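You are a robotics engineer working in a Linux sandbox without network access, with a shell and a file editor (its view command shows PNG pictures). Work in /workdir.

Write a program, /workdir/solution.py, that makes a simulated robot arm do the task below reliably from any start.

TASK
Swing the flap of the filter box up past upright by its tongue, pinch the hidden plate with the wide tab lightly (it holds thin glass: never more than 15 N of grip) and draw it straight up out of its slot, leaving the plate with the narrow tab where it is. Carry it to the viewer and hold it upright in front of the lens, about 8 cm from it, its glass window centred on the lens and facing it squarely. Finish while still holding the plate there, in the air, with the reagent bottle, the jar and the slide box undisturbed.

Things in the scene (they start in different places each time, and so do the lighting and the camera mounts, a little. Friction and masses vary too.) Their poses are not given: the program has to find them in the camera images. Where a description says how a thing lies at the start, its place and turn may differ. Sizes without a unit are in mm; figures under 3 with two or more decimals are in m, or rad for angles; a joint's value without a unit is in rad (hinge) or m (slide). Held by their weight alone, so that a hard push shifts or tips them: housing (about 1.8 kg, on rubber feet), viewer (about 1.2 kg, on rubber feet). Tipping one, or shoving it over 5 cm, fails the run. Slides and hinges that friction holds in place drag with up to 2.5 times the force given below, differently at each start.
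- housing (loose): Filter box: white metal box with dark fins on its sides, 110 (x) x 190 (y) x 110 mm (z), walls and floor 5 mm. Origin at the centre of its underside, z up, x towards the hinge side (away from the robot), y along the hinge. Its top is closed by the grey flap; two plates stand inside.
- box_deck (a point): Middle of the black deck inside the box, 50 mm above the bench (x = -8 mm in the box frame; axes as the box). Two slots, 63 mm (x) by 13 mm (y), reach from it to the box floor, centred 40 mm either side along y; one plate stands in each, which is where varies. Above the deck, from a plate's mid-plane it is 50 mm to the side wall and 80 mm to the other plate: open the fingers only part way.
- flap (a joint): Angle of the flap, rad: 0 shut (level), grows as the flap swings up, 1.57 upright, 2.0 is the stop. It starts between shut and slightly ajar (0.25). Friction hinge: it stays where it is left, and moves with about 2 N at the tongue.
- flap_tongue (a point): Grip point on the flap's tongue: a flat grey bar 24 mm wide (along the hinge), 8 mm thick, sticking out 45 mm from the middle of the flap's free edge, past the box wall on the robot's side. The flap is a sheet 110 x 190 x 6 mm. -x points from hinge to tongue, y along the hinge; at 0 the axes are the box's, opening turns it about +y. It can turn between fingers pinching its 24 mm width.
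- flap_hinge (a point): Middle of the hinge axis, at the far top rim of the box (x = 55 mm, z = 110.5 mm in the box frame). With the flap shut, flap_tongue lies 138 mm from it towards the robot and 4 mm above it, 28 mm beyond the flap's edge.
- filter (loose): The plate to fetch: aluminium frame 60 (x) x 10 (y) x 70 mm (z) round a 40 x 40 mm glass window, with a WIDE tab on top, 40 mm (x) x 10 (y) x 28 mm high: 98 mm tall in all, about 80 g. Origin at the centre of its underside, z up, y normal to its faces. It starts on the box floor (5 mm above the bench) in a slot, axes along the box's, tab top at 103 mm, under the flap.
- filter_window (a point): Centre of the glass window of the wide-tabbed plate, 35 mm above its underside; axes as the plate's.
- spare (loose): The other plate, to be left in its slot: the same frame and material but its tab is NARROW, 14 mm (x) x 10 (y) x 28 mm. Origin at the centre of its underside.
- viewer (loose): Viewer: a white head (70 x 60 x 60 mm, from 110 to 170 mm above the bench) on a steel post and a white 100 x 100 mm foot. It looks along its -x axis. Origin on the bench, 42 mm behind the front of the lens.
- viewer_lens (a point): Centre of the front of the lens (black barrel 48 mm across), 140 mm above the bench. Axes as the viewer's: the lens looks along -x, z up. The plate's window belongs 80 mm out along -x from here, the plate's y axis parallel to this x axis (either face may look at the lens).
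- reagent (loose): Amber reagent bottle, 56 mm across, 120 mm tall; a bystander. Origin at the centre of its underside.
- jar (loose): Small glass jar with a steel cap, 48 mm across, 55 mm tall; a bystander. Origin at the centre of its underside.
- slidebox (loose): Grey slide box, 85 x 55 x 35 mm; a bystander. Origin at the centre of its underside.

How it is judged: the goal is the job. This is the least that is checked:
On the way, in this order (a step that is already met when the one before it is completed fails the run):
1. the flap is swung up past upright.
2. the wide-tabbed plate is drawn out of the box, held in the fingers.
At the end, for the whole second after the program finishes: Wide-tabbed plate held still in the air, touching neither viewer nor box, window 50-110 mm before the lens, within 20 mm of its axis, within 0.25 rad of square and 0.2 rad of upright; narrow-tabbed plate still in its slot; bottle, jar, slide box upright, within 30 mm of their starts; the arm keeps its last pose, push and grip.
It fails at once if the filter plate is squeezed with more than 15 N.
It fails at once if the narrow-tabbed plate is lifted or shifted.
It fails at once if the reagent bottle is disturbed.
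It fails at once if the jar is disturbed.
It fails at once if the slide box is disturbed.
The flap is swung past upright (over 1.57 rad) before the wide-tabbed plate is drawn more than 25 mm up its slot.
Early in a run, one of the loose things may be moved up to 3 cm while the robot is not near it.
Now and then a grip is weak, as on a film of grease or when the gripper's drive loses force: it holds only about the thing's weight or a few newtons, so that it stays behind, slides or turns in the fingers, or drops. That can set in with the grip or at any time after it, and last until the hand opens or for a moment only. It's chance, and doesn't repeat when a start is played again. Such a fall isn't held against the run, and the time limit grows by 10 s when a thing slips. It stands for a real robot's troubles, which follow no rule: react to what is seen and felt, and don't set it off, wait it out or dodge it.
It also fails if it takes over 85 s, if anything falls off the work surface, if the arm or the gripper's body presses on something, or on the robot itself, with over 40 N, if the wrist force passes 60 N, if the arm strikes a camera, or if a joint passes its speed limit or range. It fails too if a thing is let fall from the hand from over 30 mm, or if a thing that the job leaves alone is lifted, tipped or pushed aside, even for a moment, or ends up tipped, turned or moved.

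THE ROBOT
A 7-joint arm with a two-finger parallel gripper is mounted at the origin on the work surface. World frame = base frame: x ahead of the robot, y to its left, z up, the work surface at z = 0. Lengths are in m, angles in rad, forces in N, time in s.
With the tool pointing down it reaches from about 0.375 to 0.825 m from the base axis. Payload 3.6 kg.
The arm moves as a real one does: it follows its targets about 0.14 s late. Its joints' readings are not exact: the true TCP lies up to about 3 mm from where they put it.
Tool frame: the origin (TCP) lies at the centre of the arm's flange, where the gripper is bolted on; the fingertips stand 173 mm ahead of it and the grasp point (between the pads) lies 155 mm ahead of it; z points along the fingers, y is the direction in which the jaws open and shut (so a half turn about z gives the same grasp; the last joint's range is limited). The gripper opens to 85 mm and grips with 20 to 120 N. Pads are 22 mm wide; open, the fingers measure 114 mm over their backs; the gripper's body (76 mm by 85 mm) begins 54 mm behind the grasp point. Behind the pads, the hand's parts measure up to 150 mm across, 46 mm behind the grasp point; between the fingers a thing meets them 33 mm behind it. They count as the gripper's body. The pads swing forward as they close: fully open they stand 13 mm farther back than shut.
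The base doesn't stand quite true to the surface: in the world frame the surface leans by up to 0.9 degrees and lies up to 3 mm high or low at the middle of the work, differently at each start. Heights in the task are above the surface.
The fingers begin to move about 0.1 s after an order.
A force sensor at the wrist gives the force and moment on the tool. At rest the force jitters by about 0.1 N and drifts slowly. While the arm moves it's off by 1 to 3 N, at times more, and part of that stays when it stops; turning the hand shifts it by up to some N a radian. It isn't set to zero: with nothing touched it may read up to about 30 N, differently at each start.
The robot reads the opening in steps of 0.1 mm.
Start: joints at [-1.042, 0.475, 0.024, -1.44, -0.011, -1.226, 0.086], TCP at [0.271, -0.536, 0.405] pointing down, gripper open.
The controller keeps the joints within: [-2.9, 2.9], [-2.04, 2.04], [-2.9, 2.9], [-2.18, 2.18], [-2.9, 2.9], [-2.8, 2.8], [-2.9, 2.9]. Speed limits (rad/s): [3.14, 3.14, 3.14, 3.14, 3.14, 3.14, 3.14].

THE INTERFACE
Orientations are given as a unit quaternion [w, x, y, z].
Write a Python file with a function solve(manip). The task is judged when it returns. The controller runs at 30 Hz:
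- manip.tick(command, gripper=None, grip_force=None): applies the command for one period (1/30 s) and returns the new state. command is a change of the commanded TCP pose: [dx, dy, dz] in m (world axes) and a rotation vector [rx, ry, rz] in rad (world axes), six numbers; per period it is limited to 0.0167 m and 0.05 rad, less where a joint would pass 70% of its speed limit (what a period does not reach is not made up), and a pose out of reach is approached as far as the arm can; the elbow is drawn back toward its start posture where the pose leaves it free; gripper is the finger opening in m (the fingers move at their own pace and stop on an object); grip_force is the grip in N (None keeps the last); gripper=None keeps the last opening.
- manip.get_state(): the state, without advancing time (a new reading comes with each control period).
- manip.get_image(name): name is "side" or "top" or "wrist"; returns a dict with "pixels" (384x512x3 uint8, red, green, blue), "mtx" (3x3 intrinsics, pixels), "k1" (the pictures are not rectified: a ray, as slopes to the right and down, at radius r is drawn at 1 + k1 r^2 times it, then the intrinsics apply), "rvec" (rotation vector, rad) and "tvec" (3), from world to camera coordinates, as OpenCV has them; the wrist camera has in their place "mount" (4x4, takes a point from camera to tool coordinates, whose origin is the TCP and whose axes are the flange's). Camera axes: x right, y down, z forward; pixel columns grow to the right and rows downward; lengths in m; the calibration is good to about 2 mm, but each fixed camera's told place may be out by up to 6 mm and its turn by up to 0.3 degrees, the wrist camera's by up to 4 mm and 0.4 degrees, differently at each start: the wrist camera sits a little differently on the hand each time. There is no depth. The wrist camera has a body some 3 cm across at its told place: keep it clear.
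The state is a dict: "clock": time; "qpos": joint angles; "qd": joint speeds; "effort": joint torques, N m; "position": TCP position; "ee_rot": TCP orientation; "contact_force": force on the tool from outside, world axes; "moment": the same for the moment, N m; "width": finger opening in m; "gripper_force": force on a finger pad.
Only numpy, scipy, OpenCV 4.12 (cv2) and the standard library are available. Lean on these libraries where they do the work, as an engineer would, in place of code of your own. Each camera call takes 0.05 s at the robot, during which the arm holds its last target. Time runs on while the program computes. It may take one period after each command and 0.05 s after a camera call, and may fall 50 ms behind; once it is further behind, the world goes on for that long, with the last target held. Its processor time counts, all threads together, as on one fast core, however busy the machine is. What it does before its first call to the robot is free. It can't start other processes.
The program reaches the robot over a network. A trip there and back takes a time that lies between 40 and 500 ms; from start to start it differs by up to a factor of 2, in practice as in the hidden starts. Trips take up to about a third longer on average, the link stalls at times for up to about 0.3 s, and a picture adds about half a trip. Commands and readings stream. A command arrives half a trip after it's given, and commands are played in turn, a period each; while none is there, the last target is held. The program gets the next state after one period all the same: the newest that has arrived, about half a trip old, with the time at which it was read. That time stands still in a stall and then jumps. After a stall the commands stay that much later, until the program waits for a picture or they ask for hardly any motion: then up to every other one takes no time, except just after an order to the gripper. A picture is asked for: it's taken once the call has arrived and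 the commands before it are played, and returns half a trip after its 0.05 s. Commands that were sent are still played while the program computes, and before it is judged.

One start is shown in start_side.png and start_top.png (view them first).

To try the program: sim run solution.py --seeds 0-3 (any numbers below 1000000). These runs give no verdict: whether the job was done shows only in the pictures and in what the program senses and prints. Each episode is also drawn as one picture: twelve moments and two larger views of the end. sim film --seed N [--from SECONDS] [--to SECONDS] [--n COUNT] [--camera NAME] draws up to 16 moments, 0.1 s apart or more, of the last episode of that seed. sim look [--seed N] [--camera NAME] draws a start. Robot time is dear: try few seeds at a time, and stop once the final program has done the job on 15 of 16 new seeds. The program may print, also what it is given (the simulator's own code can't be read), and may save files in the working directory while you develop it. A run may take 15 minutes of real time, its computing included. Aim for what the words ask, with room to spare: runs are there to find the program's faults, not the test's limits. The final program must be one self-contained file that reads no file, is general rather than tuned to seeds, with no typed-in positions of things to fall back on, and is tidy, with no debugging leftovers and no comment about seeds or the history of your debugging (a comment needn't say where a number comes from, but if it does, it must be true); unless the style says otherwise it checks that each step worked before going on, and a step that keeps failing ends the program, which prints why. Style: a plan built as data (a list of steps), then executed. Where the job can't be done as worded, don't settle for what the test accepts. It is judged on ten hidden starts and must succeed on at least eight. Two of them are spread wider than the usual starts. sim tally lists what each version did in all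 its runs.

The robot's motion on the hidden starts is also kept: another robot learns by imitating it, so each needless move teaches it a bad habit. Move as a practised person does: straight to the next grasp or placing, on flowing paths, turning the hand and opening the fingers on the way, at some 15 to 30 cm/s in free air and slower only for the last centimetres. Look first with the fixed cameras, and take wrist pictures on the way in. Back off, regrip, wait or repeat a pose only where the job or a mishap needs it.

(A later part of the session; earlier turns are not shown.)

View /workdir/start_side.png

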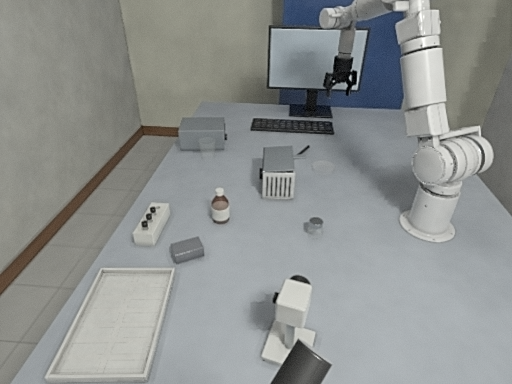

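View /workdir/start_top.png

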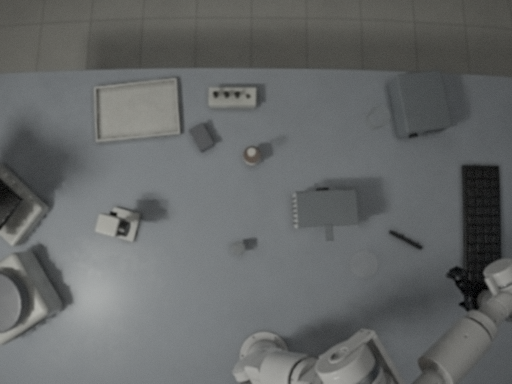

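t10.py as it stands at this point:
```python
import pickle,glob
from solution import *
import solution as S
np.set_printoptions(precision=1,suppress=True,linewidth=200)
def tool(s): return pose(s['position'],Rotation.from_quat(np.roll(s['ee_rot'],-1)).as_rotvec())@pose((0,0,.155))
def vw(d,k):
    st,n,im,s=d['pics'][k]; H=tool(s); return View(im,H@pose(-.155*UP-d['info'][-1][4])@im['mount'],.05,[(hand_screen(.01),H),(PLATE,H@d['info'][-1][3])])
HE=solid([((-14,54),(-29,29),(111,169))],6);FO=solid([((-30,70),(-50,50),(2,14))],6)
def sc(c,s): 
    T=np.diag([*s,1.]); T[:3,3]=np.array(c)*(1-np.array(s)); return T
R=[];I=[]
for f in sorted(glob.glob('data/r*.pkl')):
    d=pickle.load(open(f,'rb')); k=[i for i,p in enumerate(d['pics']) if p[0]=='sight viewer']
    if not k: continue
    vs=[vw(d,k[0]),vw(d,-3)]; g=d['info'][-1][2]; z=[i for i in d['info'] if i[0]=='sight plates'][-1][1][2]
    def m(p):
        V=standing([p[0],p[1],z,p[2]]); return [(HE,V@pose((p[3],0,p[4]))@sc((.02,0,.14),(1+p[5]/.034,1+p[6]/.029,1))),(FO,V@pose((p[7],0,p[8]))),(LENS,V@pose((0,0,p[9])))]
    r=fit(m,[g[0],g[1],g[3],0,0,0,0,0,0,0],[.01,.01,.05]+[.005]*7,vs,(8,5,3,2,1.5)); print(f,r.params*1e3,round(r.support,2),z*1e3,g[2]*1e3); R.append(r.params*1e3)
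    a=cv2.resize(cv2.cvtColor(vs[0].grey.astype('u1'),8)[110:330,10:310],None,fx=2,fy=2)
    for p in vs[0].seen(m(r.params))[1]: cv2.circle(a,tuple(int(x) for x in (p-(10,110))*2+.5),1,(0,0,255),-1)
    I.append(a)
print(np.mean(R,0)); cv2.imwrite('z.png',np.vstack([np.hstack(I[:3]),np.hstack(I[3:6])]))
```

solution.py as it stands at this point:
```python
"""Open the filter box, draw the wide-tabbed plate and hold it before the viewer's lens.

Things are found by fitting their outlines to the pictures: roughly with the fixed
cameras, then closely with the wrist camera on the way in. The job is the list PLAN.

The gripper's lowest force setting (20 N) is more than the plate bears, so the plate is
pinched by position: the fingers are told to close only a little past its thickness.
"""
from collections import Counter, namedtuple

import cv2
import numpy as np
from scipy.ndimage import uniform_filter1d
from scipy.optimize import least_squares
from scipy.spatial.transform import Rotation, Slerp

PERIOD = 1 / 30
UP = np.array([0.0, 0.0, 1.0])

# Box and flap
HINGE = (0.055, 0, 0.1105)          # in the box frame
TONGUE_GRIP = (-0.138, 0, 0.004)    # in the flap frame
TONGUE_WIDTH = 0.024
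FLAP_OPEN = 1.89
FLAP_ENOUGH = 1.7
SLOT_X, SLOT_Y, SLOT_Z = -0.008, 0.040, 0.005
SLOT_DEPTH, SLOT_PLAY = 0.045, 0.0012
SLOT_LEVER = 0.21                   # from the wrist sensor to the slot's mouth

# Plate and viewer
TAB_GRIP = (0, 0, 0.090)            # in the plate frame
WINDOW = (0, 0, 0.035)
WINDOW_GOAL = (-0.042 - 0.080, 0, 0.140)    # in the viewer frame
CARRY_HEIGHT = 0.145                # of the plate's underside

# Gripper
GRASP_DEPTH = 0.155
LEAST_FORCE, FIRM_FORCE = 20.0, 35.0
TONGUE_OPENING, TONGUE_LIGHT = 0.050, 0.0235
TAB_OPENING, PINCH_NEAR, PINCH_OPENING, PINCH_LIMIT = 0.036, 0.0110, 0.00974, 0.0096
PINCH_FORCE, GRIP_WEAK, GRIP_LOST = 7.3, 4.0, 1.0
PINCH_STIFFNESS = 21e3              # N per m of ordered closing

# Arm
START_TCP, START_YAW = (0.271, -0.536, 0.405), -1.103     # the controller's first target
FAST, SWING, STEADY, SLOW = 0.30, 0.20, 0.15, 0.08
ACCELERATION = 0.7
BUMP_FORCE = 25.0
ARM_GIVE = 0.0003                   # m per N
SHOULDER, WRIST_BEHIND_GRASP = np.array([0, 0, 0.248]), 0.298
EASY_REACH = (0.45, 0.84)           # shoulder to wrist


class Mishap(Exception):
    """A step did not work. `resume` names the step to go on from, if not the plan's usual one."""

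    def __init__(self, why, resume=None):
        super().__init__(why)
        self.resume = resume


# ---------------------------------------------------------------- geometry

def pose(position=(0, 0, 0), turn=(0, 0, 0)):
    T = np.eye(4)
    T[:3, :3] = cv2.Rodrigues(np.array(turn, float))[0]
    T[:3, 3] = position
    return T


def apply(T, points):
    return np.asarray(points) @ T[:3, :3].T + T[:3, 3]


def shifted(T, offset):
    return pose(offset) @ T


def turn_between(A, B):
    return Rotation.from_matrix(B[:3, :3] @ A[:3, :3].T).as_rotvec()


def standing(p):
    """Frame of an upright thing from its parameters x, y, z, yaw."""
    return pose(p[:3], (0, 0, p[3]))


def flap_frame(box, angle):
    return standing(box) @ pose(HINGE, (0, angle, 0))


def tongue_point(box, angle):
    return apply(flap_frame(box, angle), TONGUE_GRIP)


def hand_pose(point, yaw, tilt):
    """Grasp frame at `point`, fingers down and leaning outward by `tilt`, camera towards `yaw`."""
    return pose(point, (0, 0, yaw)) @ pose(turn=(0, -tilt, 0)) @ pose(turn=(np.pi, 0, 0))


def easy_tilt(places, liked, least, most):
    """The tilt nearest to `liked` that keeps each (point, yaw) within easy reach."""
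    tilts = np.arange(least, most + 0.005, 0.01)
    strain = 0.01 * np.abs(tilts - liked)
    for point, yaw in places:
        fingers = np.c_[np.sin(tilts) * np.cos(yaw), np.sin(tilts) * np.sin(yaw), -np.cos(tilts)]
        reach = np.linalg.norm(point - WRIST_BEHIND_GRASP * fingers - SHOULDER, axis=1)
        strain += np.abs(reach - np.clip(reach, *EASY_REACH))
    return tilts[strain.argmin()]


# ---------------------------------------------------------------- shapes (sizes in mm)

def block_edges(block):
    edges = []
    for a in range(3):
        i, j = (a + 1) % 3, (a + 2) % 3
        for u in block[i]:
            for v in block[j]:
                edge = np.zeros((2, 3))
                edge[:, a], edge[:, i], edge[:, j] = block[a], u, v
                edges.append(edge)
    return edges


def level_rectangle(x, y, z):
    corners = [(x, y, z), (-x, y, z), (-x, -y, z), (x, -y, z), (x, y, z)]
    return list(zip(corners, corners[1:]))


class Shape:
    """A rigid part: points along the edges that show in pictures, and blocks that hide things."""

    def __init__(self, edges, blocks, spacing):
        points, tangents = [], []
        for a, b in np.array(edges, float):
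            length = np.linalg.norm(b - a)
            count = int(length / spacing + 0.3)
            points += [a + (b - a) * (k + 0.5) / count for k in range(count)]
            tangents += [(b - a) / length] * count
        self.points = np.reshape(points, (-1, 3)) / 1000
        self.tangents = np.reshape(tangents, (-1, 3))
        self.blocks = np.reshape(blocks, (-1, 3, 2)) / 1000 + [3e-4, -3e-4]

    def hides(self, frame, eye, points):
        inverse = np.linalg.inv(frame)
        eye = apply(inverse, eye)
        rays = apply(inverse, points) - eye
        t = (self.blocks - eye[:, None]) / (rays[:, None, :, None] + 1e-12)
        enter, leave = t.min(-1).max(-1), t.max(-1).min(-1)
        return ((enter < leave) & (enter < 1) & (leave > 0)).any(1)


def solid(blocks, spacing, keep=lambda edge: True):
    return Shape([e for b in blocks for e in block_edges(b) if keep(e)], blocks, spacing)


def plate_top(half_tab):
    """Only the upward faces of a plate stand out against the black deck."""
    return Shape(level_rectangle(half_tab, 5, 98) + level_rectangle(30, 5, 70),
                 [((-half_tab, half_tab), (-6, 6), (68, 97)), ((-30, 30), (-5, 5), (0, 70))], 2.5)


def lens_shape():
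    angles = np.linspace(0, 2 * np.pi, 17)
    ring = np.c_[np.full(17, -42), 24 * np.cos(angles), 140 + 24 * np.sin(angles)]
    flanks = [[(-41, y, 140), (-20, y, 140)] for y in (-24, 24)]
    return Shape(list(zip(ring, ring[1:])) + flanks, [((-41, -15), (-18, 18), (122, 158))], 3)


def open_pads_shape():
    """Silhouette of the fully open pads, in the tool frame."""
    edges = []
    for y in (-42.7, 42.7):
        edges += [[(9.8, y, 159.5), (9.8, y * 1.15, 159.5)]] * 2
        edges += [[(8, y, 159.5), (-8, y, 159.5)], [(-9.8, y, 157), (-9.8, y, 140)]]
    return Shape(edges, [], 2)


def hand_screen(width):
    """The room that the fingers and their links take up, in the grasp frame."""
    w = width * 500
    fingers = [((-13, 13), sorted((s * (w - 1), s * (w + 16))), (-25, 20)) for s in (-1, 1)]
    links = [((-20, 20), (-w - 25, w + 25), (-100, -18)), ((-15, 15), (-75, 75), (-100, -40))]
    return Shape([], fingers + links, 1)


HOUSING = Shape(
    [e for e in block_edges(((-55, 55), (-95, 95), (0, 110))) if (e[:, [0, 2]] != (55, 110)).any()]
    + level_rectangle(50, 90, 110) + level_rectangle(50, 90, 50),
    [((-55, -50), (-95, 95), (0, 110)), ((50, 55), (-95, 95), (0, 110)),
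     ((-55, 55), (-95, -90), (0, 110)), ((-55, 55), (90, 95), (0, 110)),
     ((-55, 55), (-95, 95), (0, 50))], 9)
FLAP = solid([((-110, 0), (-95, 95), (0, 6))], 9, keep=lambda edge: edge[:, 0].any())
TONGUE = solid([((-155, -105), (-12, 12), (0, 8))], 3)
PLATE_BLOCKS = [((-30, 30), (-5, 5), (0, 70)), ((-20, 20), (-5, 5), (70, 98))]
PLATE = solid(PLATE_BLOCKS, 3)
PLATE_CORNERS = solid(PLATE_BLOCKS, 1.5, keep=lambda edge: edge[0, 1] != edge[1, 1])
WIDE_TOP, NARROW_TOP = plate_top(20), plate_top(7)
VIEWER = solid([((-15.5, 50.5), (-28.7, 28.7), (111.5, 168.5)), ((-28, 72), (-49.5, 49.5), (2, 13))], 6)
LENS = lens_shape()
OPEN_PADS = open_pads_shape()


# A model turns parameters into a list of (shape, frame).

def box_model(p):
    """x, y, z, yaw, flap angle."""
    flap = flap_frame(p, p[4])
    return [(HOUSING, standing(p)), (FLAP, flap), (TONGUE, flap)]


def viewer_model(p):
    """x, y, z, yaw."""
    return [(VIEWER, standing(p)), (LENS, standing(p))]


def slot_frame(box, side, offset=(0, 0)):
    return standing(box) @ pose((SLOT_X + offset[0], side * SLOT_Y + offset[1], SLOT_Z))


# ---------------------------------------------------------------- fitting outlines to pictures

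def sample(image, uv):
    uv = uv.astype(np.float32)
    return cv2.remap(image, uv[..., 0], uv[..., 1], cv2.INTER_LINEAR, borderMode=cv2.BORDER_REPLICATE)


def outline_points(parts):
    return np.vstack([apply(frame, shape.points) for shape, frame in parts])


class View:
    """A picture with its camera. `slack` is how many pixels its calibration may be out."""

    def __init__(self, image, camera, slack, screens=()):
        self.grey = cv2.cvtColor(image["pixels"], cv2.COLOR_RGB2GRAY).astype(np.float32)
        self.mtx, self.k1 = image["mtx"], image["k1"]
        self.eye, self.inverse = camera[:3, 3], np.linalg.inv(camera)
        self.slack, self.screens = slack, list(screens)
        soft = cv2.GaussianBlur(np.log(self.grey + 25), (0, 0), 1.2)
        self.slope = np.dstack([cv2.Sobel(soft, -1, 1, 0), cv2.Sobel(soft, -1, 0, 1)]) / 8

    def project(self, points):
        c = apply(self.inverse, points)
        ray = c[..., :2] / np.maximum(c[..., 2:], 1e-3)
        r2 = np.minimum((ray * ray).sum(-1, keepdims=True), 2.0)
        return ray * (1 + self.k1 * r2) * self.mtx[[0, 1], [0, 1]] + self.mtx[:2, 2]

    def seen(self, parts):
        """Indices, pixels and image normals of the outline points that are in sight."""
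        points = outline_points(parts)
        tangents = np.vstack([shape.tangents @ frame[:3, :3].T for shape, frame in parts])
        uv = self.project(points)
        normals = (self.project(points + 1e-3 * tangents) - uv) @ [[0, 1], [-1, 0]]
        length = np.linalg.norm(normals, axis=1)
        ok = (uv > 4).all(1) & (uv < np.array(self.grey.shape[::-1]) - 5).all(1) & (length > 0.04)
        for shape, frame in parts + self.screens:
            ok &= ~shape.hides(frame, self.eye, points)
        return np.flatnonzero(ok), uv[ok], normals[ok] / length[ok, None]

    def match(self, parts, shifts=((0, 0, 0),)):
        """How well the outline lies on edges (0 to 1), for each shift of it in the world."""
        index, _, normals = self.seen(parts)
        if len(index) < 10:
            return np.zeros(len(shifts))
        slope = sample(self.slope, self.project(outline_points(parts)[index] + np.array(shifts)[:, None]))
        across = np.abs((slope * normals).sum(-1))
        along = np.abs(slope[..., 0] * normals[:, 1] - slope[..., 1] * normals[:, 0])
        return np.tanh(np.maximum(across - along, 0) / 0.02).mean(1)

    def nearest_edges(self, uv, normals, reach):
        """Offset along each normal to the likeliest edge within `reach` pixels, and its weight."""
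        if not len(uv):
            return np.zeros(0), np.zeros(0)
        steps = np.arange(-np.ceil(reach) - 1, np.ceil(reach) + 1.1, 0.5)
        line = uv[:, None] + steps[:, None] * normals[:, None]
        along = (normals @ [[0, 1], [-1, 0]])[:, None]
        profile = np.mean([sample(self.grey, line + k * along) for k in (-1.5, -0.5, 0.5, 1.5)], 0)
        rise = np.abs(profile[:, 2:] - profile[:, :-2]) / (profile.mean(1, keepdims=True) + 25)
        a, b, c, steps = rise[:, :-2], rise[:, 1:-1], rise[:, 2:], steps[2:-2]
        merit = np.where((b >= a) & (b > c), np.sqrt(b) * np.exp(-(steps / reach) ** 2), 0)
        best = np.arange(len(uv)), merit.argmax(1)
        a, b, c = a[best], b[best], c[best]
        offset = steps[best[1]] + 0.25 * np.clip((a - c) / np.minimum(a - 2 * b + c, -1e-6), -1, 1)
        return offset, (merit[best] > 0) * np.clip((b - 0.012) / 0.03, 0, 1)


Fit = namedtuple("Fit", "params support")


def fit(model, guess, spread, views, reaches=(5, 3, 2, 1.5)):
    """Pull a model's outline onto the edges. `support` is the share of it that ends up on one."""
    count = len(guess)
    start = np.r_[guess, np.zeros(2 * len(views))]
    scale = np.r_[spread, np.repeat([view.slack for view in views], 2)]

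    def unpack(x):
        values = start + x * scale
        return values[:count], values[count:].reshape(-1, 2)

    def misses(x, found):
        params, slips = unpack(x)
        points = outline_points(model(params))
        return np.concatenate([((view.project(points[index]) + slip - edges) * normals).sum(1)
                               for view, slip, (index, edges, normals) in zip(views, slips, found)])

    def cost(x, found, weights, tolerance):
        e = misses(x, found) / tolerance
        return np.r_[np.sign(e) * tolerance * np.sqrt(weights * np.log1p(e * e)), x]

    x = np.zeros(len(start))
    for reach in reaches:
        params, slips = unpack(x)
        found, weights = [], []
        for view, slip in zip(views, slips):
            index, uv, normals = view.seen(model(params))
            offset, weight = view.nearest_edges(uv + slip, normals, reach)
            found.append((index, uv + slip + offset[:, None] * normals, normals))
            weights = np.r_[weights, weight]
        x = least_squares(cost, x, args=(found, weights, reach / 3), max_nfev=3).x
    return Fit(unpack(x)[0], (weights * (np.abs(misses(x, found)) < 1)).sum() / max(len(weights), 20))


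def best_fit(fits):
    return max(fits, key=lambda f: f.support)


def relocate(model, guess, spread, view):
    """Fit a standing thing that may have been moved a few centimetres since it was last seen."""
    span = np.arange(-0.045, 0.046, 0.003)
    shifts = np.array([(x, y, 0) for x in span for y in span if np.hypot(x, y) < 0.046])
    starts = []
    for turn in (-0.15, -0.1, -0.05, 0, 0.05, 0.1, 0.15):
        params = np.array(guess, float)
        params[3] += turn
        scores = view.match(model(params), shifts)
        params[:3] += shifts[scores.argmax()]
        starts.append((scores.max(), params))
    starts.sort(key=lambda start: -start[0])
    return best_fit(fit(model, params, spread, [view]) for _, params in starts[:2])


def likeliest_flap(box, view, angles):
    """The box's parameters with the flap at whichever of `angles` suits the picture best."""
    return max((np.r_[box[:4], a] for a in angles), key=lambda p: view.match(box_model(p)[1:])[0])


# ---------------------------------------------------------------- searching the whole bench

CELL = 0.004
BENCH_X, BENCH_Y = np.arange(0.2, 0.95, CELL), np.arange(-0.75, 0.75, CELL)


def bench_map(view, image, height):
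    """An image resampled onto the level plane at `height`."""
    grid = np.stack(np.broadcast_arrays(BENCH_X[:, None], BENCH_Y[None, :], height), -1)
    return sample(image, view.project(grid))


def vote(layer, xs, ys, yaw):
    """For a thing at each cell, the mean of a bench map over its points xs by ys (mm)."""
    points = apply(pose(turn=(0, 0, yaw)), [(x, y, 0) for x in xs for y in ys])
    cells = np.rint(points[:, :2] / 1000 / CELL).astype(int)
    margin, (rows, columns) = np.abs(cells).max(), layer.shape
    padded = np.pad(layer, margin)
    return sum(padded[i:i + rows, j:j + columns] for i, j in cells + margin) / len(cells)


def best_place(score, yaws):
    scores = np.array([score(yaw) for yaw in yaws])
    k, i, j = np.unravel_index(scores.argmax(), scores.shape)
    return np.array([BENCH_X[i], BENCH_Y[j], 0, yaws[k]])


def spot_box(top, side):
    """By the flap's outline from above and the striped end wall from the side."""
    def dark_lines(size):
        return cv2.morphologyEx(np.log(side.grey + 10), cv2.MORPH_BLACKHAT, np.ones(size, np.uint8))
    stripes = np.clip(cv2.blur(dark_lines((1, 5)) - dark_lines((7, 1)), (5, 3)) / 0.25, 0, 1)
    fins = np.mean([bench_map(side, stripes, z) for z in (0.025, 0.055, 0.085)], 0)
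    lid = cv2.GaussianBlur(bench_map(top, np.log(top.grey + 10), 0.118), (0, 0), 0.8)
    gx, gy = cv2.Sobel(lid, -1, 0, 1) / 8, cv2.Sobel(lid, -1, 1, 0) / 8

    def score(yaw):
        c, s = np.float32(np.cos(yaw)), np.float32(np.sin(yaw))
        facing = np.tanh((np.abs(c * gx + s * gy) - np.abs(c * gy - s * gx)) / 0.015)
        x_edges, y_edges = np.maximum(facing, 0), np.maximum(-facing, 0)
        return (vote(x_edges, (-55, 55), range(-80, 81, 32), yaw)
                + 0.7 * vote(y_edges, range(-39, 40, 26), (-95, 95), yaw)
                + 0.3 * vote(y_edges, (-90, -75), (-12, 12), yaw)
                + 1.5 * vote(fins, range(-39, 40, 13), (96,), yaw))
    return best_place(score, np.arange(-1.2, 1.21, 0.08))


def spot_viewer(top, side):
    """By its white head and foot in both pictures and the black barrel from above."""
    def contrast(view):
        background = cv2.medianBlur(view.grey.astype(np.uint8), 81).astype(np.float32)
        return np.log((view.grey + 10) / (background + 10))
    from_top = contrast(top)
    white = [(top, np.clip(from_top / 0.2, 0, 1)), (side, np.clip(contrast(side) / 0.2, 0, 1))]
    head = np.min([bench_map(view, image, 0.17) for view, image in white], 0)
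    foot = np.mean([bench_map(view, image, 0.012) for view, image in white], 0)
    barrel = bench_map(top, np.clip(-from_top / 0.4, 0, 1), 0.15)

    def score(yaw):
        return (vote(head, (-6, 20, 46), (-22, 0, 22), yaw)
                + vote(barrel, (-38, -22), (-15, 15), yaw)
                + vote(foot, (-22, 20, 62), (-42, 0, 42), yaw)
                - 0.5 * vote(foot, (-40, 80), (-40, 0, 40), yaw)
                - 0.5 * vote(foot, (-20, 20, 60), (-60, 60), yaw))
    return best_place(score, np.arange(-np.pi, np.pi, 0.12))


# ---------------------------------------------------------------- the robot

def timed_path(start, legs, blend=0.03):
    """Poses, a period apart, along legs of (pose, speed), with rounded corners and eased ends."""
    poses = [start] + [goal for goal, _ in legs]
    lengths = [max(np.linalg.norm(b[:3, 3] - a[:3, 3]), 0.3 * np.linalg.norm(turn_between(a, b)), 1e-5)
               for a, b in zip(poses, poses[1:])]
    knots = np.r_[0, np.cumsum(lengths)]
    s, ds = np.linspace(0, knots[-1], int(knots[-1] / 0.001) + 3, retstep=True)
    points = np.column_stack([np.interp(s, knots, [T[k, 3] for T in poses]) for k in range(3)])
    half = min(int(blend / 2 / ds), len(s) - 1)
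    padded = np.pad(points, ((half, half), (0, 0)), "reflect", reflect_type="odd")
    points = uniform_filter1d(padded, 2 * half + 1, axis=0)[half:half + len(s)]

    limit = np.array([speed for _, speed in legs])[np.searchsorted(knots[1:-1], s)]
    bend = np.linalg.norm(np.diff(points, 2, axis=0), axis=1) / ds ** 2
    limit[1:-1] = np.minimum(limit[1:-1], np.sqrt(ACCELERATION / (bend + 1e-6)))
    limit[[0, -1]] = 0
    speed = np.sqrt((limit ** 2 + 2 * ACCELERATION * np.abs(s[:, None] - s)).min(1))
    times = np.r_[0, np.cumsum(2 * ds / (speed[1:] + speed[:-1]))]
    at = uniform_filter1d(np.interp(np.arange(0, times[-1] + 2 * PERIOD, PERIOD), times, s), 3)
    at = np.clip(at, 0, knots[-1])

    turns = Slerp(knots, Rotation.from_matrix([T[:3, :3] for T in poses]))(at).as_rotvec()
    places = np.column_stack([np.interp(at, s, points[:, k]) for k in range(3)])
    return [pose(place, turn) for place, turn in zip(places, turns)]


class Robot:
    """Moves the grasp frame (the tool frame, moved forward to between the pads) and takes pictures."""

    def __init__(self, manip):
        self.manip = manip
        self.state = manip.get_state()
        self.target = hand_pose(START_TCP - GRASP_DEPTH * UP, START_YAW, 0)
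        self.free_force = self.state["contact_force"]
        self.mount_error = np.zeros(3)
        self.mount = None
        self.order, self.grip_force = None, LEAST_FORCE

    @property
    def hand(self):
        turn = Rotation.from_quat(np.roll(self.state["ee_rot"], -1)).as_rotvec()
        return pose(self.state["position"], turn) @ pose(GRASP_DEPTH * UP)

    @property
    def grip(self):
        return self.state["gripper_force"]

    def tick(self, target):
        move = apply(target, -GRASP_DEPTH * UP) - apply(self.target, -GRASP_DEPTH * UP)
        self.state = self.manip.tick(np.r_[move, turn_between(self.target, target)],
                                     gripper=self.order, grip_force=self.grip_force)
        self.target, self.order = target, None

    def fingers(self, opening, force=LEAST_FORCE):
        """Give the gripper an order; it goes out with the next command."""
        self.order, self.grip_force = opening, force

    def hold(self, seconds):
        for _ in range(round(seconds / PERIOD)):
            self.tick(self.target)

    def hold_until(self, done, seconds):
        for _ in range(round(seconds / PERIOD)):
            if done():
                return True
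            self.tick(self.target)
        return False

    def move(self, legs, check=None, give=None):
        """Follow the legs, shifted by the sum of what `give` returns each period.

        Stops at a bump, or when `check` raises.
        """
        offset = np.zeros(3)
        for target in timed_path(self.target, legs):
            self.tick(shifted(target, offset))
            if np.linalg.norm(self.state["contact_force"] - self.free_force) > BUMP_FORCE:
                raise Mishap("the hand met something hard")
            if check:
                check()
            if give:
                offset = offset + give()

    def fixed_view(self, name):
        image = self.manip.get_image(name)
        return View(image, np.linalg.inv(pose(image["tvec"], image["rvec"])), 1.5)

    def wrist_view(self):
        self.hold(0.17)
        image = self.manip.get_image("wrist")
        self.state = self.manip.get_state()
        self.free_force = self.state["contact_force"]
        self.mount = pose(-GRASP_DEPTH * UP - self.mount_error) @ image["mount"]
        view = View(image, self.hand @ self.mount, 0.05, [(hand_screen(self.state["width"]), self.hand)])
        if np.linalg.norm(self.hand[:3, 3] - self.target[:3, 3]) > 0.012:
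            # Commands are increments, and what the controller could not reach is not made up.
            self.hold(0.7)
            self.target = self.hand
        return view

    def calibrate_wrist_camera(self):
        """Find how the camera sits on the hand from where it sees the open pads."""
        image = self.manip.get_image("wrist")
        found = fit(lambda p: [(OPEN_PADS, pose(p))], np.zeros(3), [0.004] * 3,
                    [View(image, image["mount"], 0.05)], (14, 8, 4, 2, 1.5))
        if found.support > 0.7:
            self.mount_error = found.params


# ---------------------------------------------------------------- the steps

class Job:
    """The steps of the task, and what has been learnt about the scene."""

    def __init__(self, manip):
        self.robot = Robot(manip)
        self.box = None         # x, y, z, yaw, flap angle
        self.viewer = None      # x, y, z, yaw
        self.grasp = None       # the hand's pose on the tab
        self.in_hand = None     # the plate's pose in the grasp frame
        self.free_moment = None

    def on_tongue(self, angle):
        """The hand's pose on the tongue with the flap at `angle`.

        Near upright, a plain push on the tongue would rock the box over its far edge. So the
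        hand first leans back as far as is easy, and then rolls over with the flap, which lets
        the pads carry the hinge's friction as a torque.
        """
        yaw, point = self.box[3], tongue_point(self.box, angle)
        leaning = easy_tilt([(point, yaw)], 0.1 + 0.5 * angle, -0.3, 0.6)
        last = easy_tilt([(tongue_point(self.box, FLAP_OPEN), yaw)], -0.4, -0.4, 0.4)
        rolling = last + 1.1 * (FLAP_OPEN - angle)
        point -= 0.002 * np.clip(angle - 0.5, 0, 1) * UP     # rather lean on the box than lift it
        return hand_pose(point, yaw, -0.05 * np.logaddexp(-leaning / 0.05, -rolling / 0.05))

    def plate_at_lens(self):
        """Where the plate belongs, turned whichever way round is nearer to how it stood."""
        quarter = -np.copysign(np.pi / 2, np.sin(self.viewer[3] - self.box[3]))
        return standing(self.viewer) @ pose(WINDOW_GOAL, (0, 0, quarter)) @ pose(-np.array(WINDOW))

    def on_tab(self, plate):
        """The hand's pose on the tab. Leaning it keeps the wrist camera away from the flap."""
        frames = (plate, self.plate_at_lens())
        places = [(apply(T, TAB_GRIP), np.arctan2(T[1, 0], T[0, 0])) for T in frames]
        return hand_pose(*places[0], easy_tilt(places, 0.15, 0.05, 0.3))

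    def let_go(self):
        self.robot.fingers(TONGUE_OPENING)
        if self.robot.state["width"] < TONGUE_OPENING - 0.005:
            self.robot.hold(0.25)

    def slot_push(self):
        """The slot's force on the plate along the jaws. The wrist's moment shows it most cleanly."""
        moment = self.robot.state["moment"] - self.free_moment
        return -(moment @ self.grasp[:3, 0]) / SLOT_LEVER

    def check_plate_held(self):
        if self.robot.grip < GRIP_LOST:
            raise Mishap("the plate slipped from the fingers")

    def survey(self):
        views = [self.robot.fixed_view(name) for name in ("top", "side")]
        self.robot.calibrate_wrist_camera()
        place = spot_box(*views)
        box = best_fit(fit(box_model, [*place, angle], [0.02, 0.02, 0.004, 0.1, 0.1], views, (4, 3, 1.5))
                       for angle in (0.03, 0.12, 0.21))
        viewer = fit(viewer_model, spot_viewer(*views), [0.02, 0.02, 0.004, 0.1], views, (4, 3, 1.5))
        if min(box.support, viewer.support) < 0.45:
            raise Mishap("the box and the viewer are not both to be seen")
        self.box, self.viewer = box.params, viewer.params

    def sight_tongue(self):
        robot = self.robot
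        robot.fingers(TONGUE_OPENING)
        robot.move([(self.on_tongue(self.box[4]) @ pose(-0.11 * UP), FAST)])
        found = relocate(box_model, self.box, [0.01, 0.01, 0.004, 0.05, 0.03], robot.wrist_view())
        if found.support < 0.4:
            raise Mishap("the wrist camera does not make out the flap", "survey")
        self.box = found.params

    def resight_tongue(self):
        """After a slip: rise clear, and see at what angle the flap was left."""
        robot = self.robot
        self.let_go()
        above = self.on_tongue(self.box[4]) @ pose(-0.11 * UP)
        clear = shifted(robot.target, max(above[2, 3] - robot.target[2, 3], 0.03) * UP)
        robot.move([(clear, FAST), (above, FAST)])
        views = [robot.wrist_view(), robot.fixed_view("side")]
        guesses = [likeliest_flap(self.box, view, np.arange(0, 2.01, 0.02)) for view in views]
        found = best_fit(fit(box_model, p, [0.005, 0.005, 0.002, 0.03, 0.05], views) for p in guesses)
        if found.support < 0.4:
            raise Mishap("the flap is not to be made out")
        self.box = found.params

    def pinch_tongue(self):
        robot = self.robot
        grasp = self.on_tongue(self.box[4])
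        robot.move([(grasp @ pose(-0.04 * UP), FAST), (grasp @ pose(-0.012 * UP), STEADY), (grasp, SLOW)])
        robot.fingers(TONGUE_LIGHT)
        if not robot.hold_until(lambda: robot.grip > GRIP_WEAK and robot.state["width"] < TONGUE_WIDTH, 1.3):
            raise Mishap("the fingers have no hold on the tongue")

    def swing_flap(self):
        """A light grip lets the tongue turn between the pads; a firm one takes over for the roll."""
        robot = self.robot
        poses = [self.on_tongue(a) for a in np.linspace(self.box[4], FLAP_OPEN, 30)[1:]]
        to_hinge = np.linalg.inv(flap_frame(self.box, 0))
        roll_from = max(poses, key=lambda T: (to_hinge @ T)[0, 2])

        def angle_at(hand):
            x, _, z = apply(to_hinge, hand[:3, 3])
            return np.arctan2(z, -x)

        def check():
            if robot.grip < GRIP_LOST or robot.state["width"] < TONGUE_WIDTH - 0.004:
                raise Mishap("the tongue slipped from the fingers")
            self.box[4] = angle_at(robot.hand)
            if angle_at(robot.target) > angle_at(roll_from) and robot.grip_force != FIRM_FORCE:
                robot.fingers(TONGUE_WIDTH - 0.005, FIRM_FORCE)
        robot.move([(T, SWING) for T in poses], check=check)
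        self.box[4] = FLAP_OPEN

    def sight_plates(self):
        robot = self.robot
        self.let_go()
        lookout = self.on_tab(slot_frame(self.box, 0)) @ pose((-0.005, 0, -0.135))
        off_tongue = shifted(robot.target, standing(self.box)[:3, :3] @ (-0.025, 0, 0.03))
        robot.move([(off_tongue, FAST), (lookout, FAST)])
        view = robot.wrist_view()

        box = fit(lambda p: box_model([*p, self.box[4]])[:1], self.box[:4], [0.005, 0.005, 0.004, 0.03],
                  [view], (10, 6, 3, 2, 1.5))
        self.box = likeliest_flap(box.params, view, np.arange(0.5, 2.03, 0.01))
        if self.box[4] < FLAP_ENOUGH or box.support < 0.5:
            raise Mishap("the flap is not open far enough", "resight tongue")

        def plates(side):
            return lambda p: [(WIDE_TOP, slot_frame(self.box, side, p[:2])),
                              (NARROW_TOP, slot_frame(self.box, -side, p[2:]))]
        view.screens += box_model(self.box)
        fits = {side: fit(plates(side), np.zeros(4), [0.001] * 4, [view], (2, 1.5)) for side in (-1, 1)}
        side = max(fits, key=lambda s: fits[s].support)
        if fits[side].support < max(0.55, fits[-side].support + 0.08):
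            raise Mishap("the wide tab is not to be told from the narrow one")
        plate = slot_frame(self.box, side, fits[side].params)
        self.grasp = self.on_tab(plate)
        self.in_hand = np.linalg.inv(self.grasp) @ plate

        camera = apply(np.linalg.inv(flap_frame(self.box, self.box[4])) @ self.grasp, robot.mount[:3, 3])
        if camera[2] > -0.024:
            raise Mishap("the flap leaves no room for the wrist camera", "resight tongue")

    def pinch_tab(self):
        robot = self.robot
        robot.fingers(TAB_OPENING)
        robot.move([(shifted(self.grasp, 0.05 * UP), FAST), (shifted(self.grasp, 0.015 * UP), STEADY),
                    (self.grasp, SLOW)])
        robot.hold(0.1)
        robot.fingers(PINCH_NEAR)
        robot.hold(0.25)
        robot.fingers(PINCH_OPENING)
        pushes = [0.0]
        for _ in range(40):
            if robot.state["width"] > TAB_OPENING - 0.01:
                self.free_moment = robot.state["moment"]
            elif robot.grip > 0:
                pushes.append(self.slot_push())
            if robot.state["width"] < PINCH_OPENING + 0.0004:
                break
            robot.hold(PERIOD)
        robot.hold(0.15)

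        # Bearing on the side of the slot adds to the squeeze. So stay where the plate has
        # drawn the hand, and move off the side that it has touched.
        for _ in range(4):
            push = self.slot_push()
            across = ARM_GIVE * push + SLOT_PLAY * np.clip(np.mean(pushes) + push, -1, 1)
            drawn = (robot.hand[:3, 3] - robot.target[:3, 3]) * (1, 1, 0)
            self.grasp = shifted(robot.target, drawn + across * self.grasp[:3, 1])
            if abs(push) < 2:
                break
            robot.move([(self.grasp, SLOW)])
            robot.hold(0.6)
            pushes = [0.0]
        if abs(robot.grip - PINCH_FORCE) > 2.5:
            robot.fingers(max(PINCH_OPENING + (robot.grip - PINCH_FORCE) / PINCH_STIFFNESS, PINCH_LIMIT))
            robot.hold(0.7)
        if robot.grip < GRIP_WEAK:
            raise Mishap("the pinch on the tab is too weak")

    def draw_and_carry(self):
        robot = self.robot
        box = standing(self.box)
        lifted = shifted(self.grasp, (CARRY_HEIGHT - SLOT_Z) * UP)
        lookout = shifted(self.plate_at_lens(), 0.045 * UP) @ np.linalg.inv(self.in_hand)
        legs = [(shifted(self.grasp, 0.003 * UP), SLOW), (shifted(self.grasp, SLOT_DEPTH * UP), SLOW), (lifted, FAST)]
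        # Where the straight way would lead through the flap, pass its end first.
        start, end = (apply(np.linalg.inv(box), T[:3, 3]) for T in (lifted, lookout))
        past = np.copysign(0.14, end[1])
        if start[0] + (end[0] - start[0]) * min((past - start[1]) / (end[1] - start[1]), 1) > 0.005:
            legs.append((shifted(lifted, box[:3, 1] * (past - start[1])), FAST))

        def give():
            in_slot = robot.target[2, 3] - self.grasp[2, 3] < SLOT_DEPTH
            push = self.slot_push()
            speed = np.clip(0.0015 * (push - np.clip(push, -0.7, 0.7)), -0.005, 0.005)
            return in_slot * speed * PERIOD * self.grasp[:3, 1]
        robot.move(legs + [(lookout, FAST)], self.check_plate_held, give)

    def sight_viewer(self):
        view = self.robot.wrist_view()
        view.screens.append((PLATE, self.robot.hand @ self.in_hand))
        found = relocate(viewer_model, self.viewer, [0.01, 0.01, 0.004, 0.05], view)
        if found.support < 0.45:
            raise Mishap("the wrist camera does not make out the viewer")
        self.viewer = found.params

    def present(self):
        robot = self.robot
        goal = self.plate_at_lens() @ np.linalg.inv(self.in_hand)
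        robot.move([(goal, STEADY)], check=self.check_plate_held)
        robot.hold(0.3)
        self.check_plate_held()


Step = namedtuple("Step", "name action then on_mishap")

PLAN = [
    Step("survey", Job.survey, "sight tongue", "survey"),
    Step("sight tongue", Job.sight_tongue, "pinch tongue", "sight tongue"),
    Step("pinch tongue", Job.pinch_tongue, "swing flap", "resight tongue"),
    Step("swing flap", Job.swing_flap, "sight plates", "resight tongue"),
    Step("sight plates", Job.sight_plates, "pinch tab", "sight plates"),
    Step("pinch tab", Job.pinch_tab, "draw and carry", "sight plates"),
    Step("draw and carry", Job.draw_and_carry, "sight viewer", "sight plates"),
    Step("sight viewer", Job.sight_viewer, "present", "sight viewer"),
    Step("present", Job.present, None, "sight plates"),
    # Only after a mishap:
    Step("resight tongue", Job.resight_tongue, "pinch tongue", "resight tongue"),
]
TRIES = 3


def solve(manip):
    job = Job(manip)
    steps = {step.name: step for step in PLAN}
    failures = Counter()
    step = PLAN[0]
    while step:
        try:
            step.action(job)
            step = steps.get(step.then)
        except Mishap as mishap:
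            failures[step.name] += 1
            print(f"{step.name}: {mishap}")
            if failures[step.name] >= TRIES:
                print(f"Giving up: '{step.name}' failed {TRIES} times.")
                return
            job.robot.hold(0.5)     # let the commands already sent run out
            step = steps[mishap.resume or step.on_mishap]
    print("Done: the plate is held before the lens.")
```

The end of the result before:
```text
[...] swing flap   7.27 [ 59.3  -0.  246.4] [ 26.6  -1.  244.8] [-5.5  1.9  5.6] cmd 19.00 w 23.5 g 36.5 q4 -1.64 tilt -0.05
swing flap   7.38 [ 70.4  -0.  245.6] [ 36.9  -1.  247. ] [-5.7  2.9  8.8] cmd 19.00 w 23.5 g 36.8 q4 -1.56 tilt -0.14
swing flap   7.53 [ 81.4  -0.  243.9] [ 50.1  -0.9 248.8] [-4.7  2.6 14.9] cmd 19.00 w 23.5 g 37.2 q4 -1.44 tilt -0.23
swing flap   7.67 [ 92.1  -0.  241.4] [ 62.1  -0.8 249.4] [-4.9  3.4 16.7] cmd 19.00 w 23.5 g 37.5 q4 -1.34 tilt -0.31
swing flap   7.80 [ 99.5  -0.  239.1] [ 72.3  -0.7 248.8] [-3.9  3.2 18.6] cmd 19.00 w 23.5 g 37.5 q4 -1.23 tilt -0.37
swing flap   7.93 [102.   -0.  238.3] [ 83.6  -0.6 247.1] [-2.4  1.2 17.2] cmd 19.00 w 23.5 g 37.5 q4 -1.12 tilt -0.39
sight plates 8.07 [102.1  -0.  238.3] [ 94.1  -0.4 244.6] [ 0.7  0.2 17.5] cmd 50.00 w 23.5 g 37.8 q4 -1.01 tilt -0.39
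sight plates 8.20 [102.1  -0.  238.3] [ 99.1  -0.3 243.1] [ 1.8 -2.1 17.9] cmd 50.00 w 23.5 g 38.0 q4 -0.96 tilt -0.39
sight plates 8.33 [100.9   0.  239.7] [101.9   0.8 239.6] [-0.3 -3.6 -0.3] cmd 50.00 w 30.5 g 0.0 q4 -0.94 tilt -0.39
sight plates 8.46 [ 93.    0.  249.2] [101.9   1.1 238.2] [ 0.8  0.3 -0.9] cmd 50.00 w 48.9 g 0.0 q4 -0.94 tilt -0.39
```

```bash
cd /workdir; cat > t12.py <<'E'
exec(open('t10.py').read().split("HE=solid")[0])
I=[]
for f in sorted(glob.glob('data/r*.pkl'))[:12]:
    d=pickle.load(open(f,'rb')); st,n,im,s=d['pics'][-2]
    v=View(im,np.linalg.inv(pose(im['tvec'],im['rvec'])),1.5); P=tool(s)@d['info'][-1][3]
    c=v.project(apply(P,(0,0,.04))).astype(int)
    I.append(cv2.resize(im['pixels'][c[1]-38:c[1]+37,c[0]-33:c[0]+33,::-1],None,fx=6,fy=6,interpolation=cv2.INTER_CUBIC))
while len(I)%4:I.append(I[0]*0)
cv2.imwrite('z.png',np.vstack([np.hstack(I[i:i+4]) for i in range(0,len(I),4)]))
E
python3 t12.py
```

View /workdir/z.png

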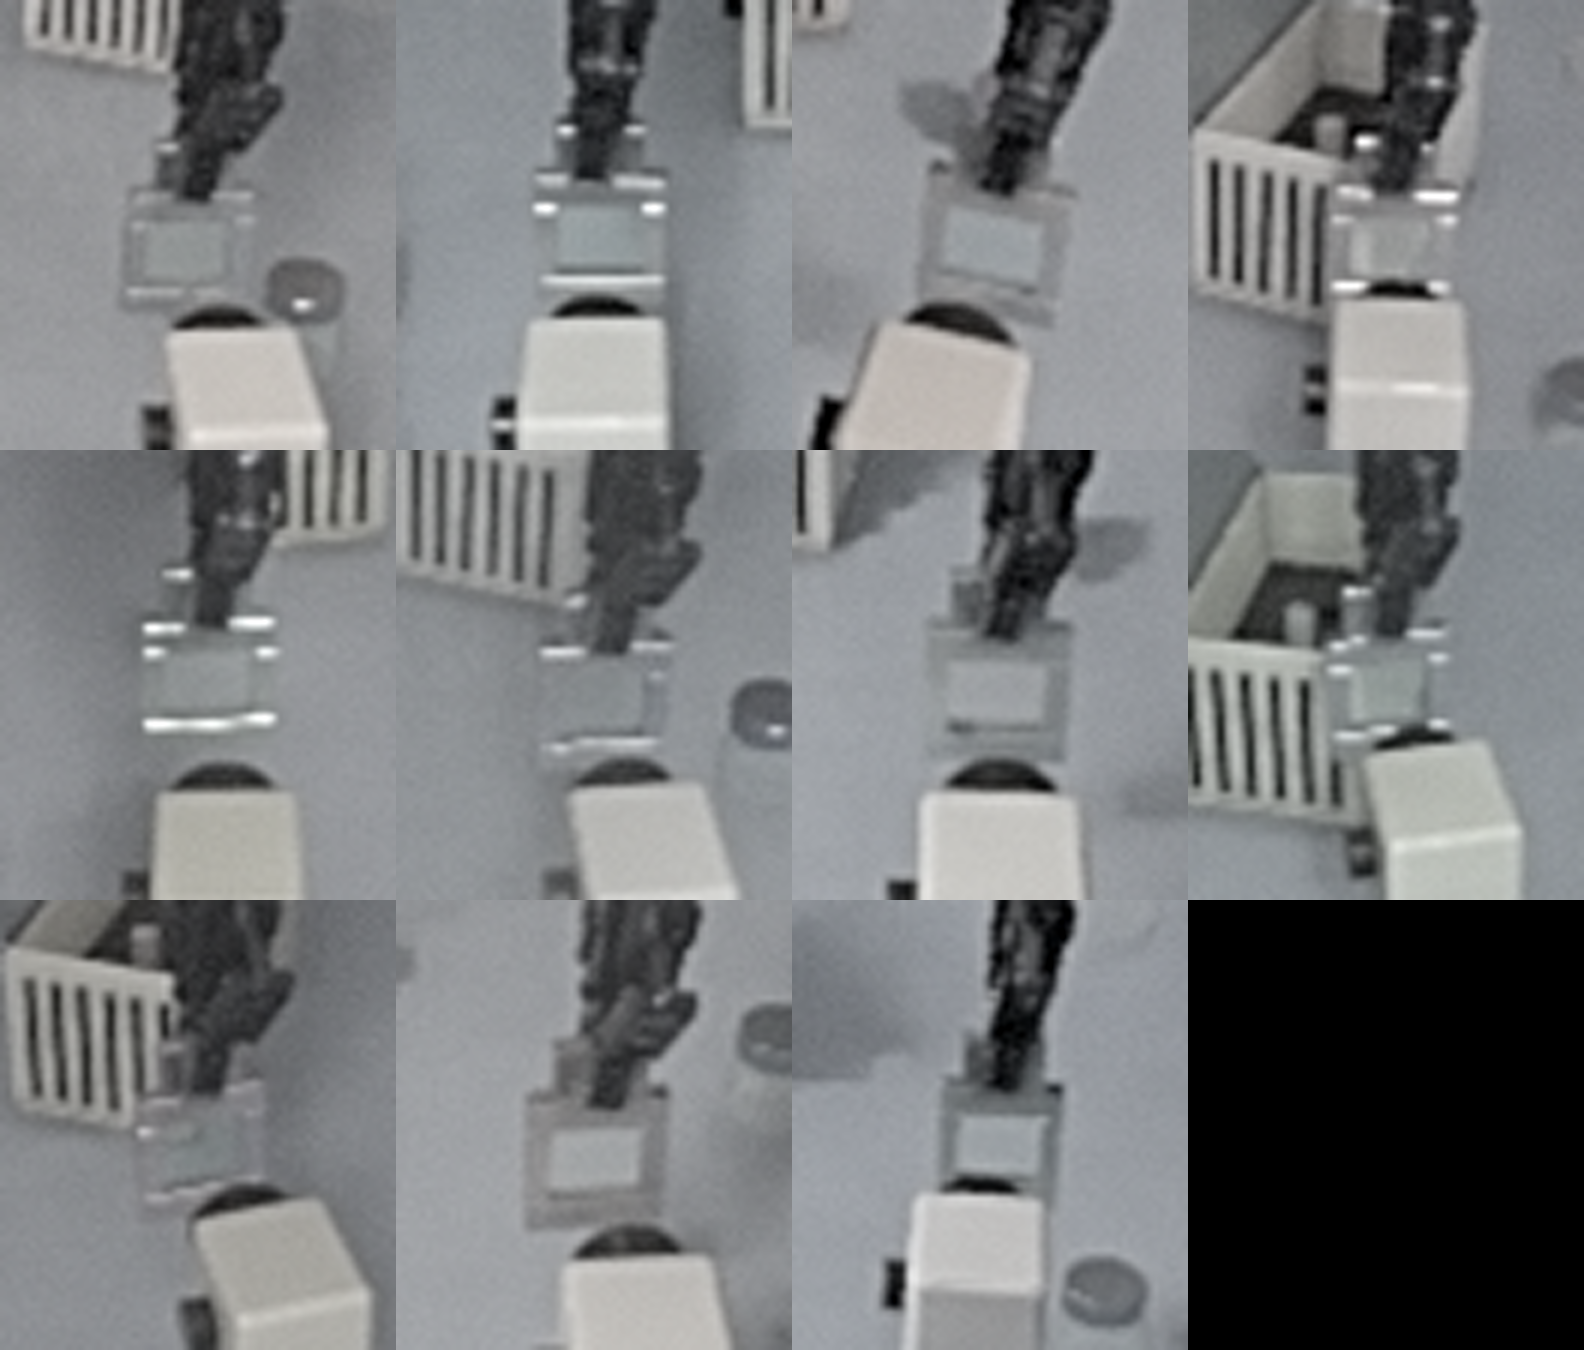

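```bash
cd /workdir; python3 - <<'E'
s=open('solution.py').read()
def rep(a,b):
    global s
    assert s.count(a)==1,a
    s=s.replace(a,b)
def between(a,b,new):
    global s
    i=s.index(a); j=s.index(b,i); s=s[:i]+new+s[j:]
rep("# ---------------------------------------------------------------- searching the whole",'''def held_plate(expected, view):
    """Pose of the plate between the fingers: it may have slid down or swung from where it was."""
    def frame(p):
        return expected @ pose(np.add(TAB_GRIP, (p[0], 0, p[1])), (0, p[2], 0)) @ pose(-np.array(TAB_GRIP))

    def model(p):
        return [(PLATE_CORNERS, frame(p))]
    slides = np.array([(x, z) for x in np.linspace(-0.004, 0.004, 9) for z in np.linspace(-0.025, 0.003, 29)])
    guesses = [(0, 0, 0)]
    for swing in np.linspace(-0.24, 0.24, 17):
        scores = view.match(model((0, 0, swing)), slides @ expected[:3, [0, 2]].T)
        guesses.append((*slides[scores.argmax()], swing))
    guesses[1:] = sorted(guesses[1:], key=lambda p: -view.match(model(p))[0])[:3]
    unmoved, *moved = [fit(model, p, [0.002, 0.002, 0.02], [view], (3, 2)) for p in guesses]
    if best_fit(moved).support > max(unmoved.support + 0.15, 0.7):
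        return frame(best_fit(moved).params)
    return frame(unmoved.params) if unmoved.support > 0.7 else expected


# ---------------------------------------------------------------- searching the whole''')
open('solution.py','w').write(s)
E
cat > t13.py <<'E'
exec(open('t10.py').read().split("HE=solid")[0])
import time,sys
f0=S.fit
def ff(*a):
    o=f0(*a); print(f"{o.support:.2f}",(o.params*1e3).round().astype(int),end=' '); return o
S.fit=ff
for f in sorted(glob.glob('data/r*.pkl')):
    d=pickle.load(open(f,'rb')); k=[i for i,p in enumerate(d['pics']) if p[0]=='sight viewer']
    if not k: continue
    for kk,inj in((k[0],(0,0)),(-3,(0,0)),(k[0],(.012,.08))):
        v=vw(d,kk); P=v.screens[1][1]; v.screens=[]; t=time.time()
        E=P@pose((0,0,.09+inj[0]),(0,inj[1],0))@pose((0,0,-.09)); print(f[6:-4],inj,end=' ')
        G=np.linalg.inv(P)@held_plate(E,v); print('=>',(apply(G,WINDOW)-WINDOW)*1e3,round(G[0,2],2),round(time.time()-t,2))
E
python3 t13.py
```

```text
453_314 (0, 0) 0.74 [ -1   0 -14] 0.72 [-1 -1  3] 0.85 [ -2  -2 -28] 0.62 [  4   4 252] => [ 0.1 -0.   0.3] -0.01 0.18
453_314 (0, 0) 0.83 [ -1   0 -13] 0.82 [ -1   0 -13] 0.85 [ -2  -1 -24] 0.57 [  4   4 250] => [ 0.1 -0.   0.3] -0.01 0.16
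453_314 (0.012, 0.08) 0.28 [ 1 -1  9] 0.85 [  5  -4 149] 0.87 [  5  -5 158] 0.70 [  0 -11 -94] => [-8.6 -0.   8.5] 0.24 0.16
499_222 (0, 0) 0.38 [1 0 4] 0.95 [ -4  -2 -47] 0.95 [ -4  -2 -45] 0.88 [  0  -3 212] => [-1.5  0.  -1.7] -0.05 0.16
499_222 (0, 0) 0.41 [ 0 -1  0] 0.90 [  0  -3 211] 0.80 [ -4  -2 -49] 0.79 [ -4  -1 -61] => [-11.4   0.   -1.5] 0.21 0.15
499_222 (0.012, 0.08) 0.51 [  0   1 -23] 0.75 [ -4  -2 233] 0.75 [ -4  -1 230] 0.91 [  -5  -25 -143] => [ -3.2   0.  -12.5] -0.06 0.15
503_138 (0, 0) 0.92 [ 0 -2 -3] 0.90 [1 0 9] 0.90 [ 2  0 10] 0.73 [ -3  -7 207] => [ 0.6 -0.  -1.6] -0.0 0.15
503_138 (0, 0) 0.90 [ 0 -2 -3] 0.87 [1 0 9] 0.90 [ 2  0 11] 0.79 [ -4 -10 226] => [ 0.6  0.  -1.5] -0.0 0.15
503_138 (0.012, 0.08) 0.42 [-1  0 -2] 0.77 [  -3    4 -140] 0.90 [  2 -12 -70] 0.72 [ -1 -19 127] => [ 1.  -0.  -0.3] 0.01 0.14
511_118 (0, 0) 0.93 [ -1  -2 -12] 0.77 [ 0 -2 -8] 0.93 [ -1  -3 -15] 0.72 [  1 -12 190] => [ 0.1  0.  -1.9] -0.01 0.16
511_118 (0, 0) 0.90 [ -1  -2 -11] 0.85 [ -1  -3 -16] 0.80 [ 0 -2 -7] 0.75 [  1 -12 195] => [ 0.1  0.  -1.6] -0.01 0.15
511_118 (0.012, 0.08) 0.10 [ 0  0 -3] 0.93 [  0 -14 -94] 0.93 [  1 -13 -81] 0.76 [  4  -7 105] => [ 0.  -0.  -2.4] -0.01 0.14
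534_182 (0, 0) 0.96 [ 1 -1 -4] 0.73 [  4  -6 211] 0.88 [  3  -7 175] 0.80 [  4  -8 227] => [ 1.1  0.  -0.8] -0.0 0.16
534_182 (0, 0) 1.00 [ 1 -1 -5] 1.00 [ 1 -1 -5] 0.87 [  4  -7 219] 0.97 [ -2 -16 -22] => [ 1.  0. -1.] -0.01 0.15
534_182 (0.012, 0.08) 0.38 [-1  0  0] 0.71 [ -3 -24 176] 0.77 [  5 -19 109] 0.95 [  3 -11 -72] => [ 1.2 -0.   0.4] 0.01 0.14
542_128 (0, 0) 0.75 [0 0 7] 0.92 [-1 -1 -4] 0.80 [ 0  0 39] 0.90 [-2 -2 -8] => [-0.9 -0.  -1.3] -0.0 0.14
542_128 (0, 0) 0.81 [0 0 8] 0.87 [-1 -1 -3] 0.74 [  0 -10 188] 0.67 [ -5  -8 217] => [-0.6 -0.   0.1] 0.01 0.15
542_128 (0.012, 0.08) 0.08 [0 0 5] 0.92 [  0 -13 -85] 0.42 [ -4 -22 172] 0.79 [  5  -5 132] => [-0.9  0.  -1.4] -0.0 0.14
563_38 (0, 0) 0.80 [ 0 -2 -5] 0.65 [  5   5 205] 0.77 [  3   3 132] 0.80 [ 0 -2 -6] => [ 0.2 -0.  -1.6] -0.0 0.14
563_38 (0, 0) 0.76 [ 0 -1 -2] 0.81 [  3   3 131] 0.72 [  5   5 205] 0.81 [ 0 -2 -2] => [ 0.1 -0.  -1.4] -0.0 0.14
563_38 (0.012, 0.08) 0.36 [0 2 2] 0.73 [ -2 -20 103] 0.81 [  1 -14 -88] 0.74 [  3 -10  47] => [ 0.1 -0.  -2.2] -0.01 0.15
571_47 (0, 0) 0.81 [  0  -1 -10] 0.82 [  5   7 213] 0.80 [ -1  -2 -18] 0.83 [  4   5 174] => [ 0.2  0.  -1.2] -0.01 0.17
571_47 (0, 0) 0.80 [ 0 -1 -9] 0.83 [  4   5 174] 0.81 [  0  -1 -10] 0.69 [ -4 -18 -91] => [ 0.2  0.  -0.9] -0.01 0.14
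571_47 (0.012, 0.08) 0.18 [ 0  0 -8] 0.81 [  1 -14 -96] 0.83 [ 4 -7 92] 0.66 [ -5 -28 185] => [-5.6  0.   5.4] 0.17 0.14
603_100 (0, 0) 0.97 [ 0 -2 -1] 0.59 [ -5 -11 188] 0.60 [ -5 -11 224] 0.97 [ 0 -2 -2] => [-0.1  0.  -2. ] -0.0 0.15
603_100 (0, 0) 0.97 [ 0 -2  0] 0.56 [ -5 -11 224] 0.53 [ -5 -11 191] 0.97 [ 0 -2 -1] => [-0.2  0.  -2.1] -0.0 0.15
603_100 (0.012, 0.08) 0.31 [-1  1  6] 0.62 [  0   3 246] 0.63 [ -2 -21 120] 0.96 [  1 -14 -82] => [-0.1  0.  -2.3] -0.0 0.14
623_256 (0, 0) 0.82 [  0  -1 -11] 0.83 [1 1 0] 0.79 [ -1  -2 -18] 0.91 [  5   7 220] => [ 0.6  0.  -0.8] -0.01 0.15
623_256 (0, 0) 0.78 [  0  -1 -12] 0.59 [  5   6 226] 0.78 [ -1  -3 -18] 0.84 [1 1 0] => [ 0.5  0.  -1.1] -0.01 0.15
623_256 (0.012, 0.08) 0.25 [ 0 -1 15] 0.63 [ -2 -20 133] 0.45 [ -4 -24 170] 0.86 [  2 -11 -81] => [ 1.3 -0.   1. ] -0.0 0.14
632_195 (0, 0) 0.93 [ 0 -1  8] 1.00 [ 1  1 22] 1.00 [ 1  0 18] 0.66 [ 1  1 47] => [-0.8  0.  -1. ] 0.01 0.23
632_195 (0, 0) 0.93 [ 0  0 17] 1.00 [ 1  1 20] 0.67 [ 1  1 51] 1.00 [ 1  0 17] => [-0.4  0.   0. ] 0.02 0.15
632_195 (0.012, 0.08) 0.11 [ 0  0 -2] 1.00 [  2 -11 -59] 1.00 [  2 -10 -57] 1.00 [  0 -14 -76] => [-0.2  0.   0.8] 0.02 0.15
```

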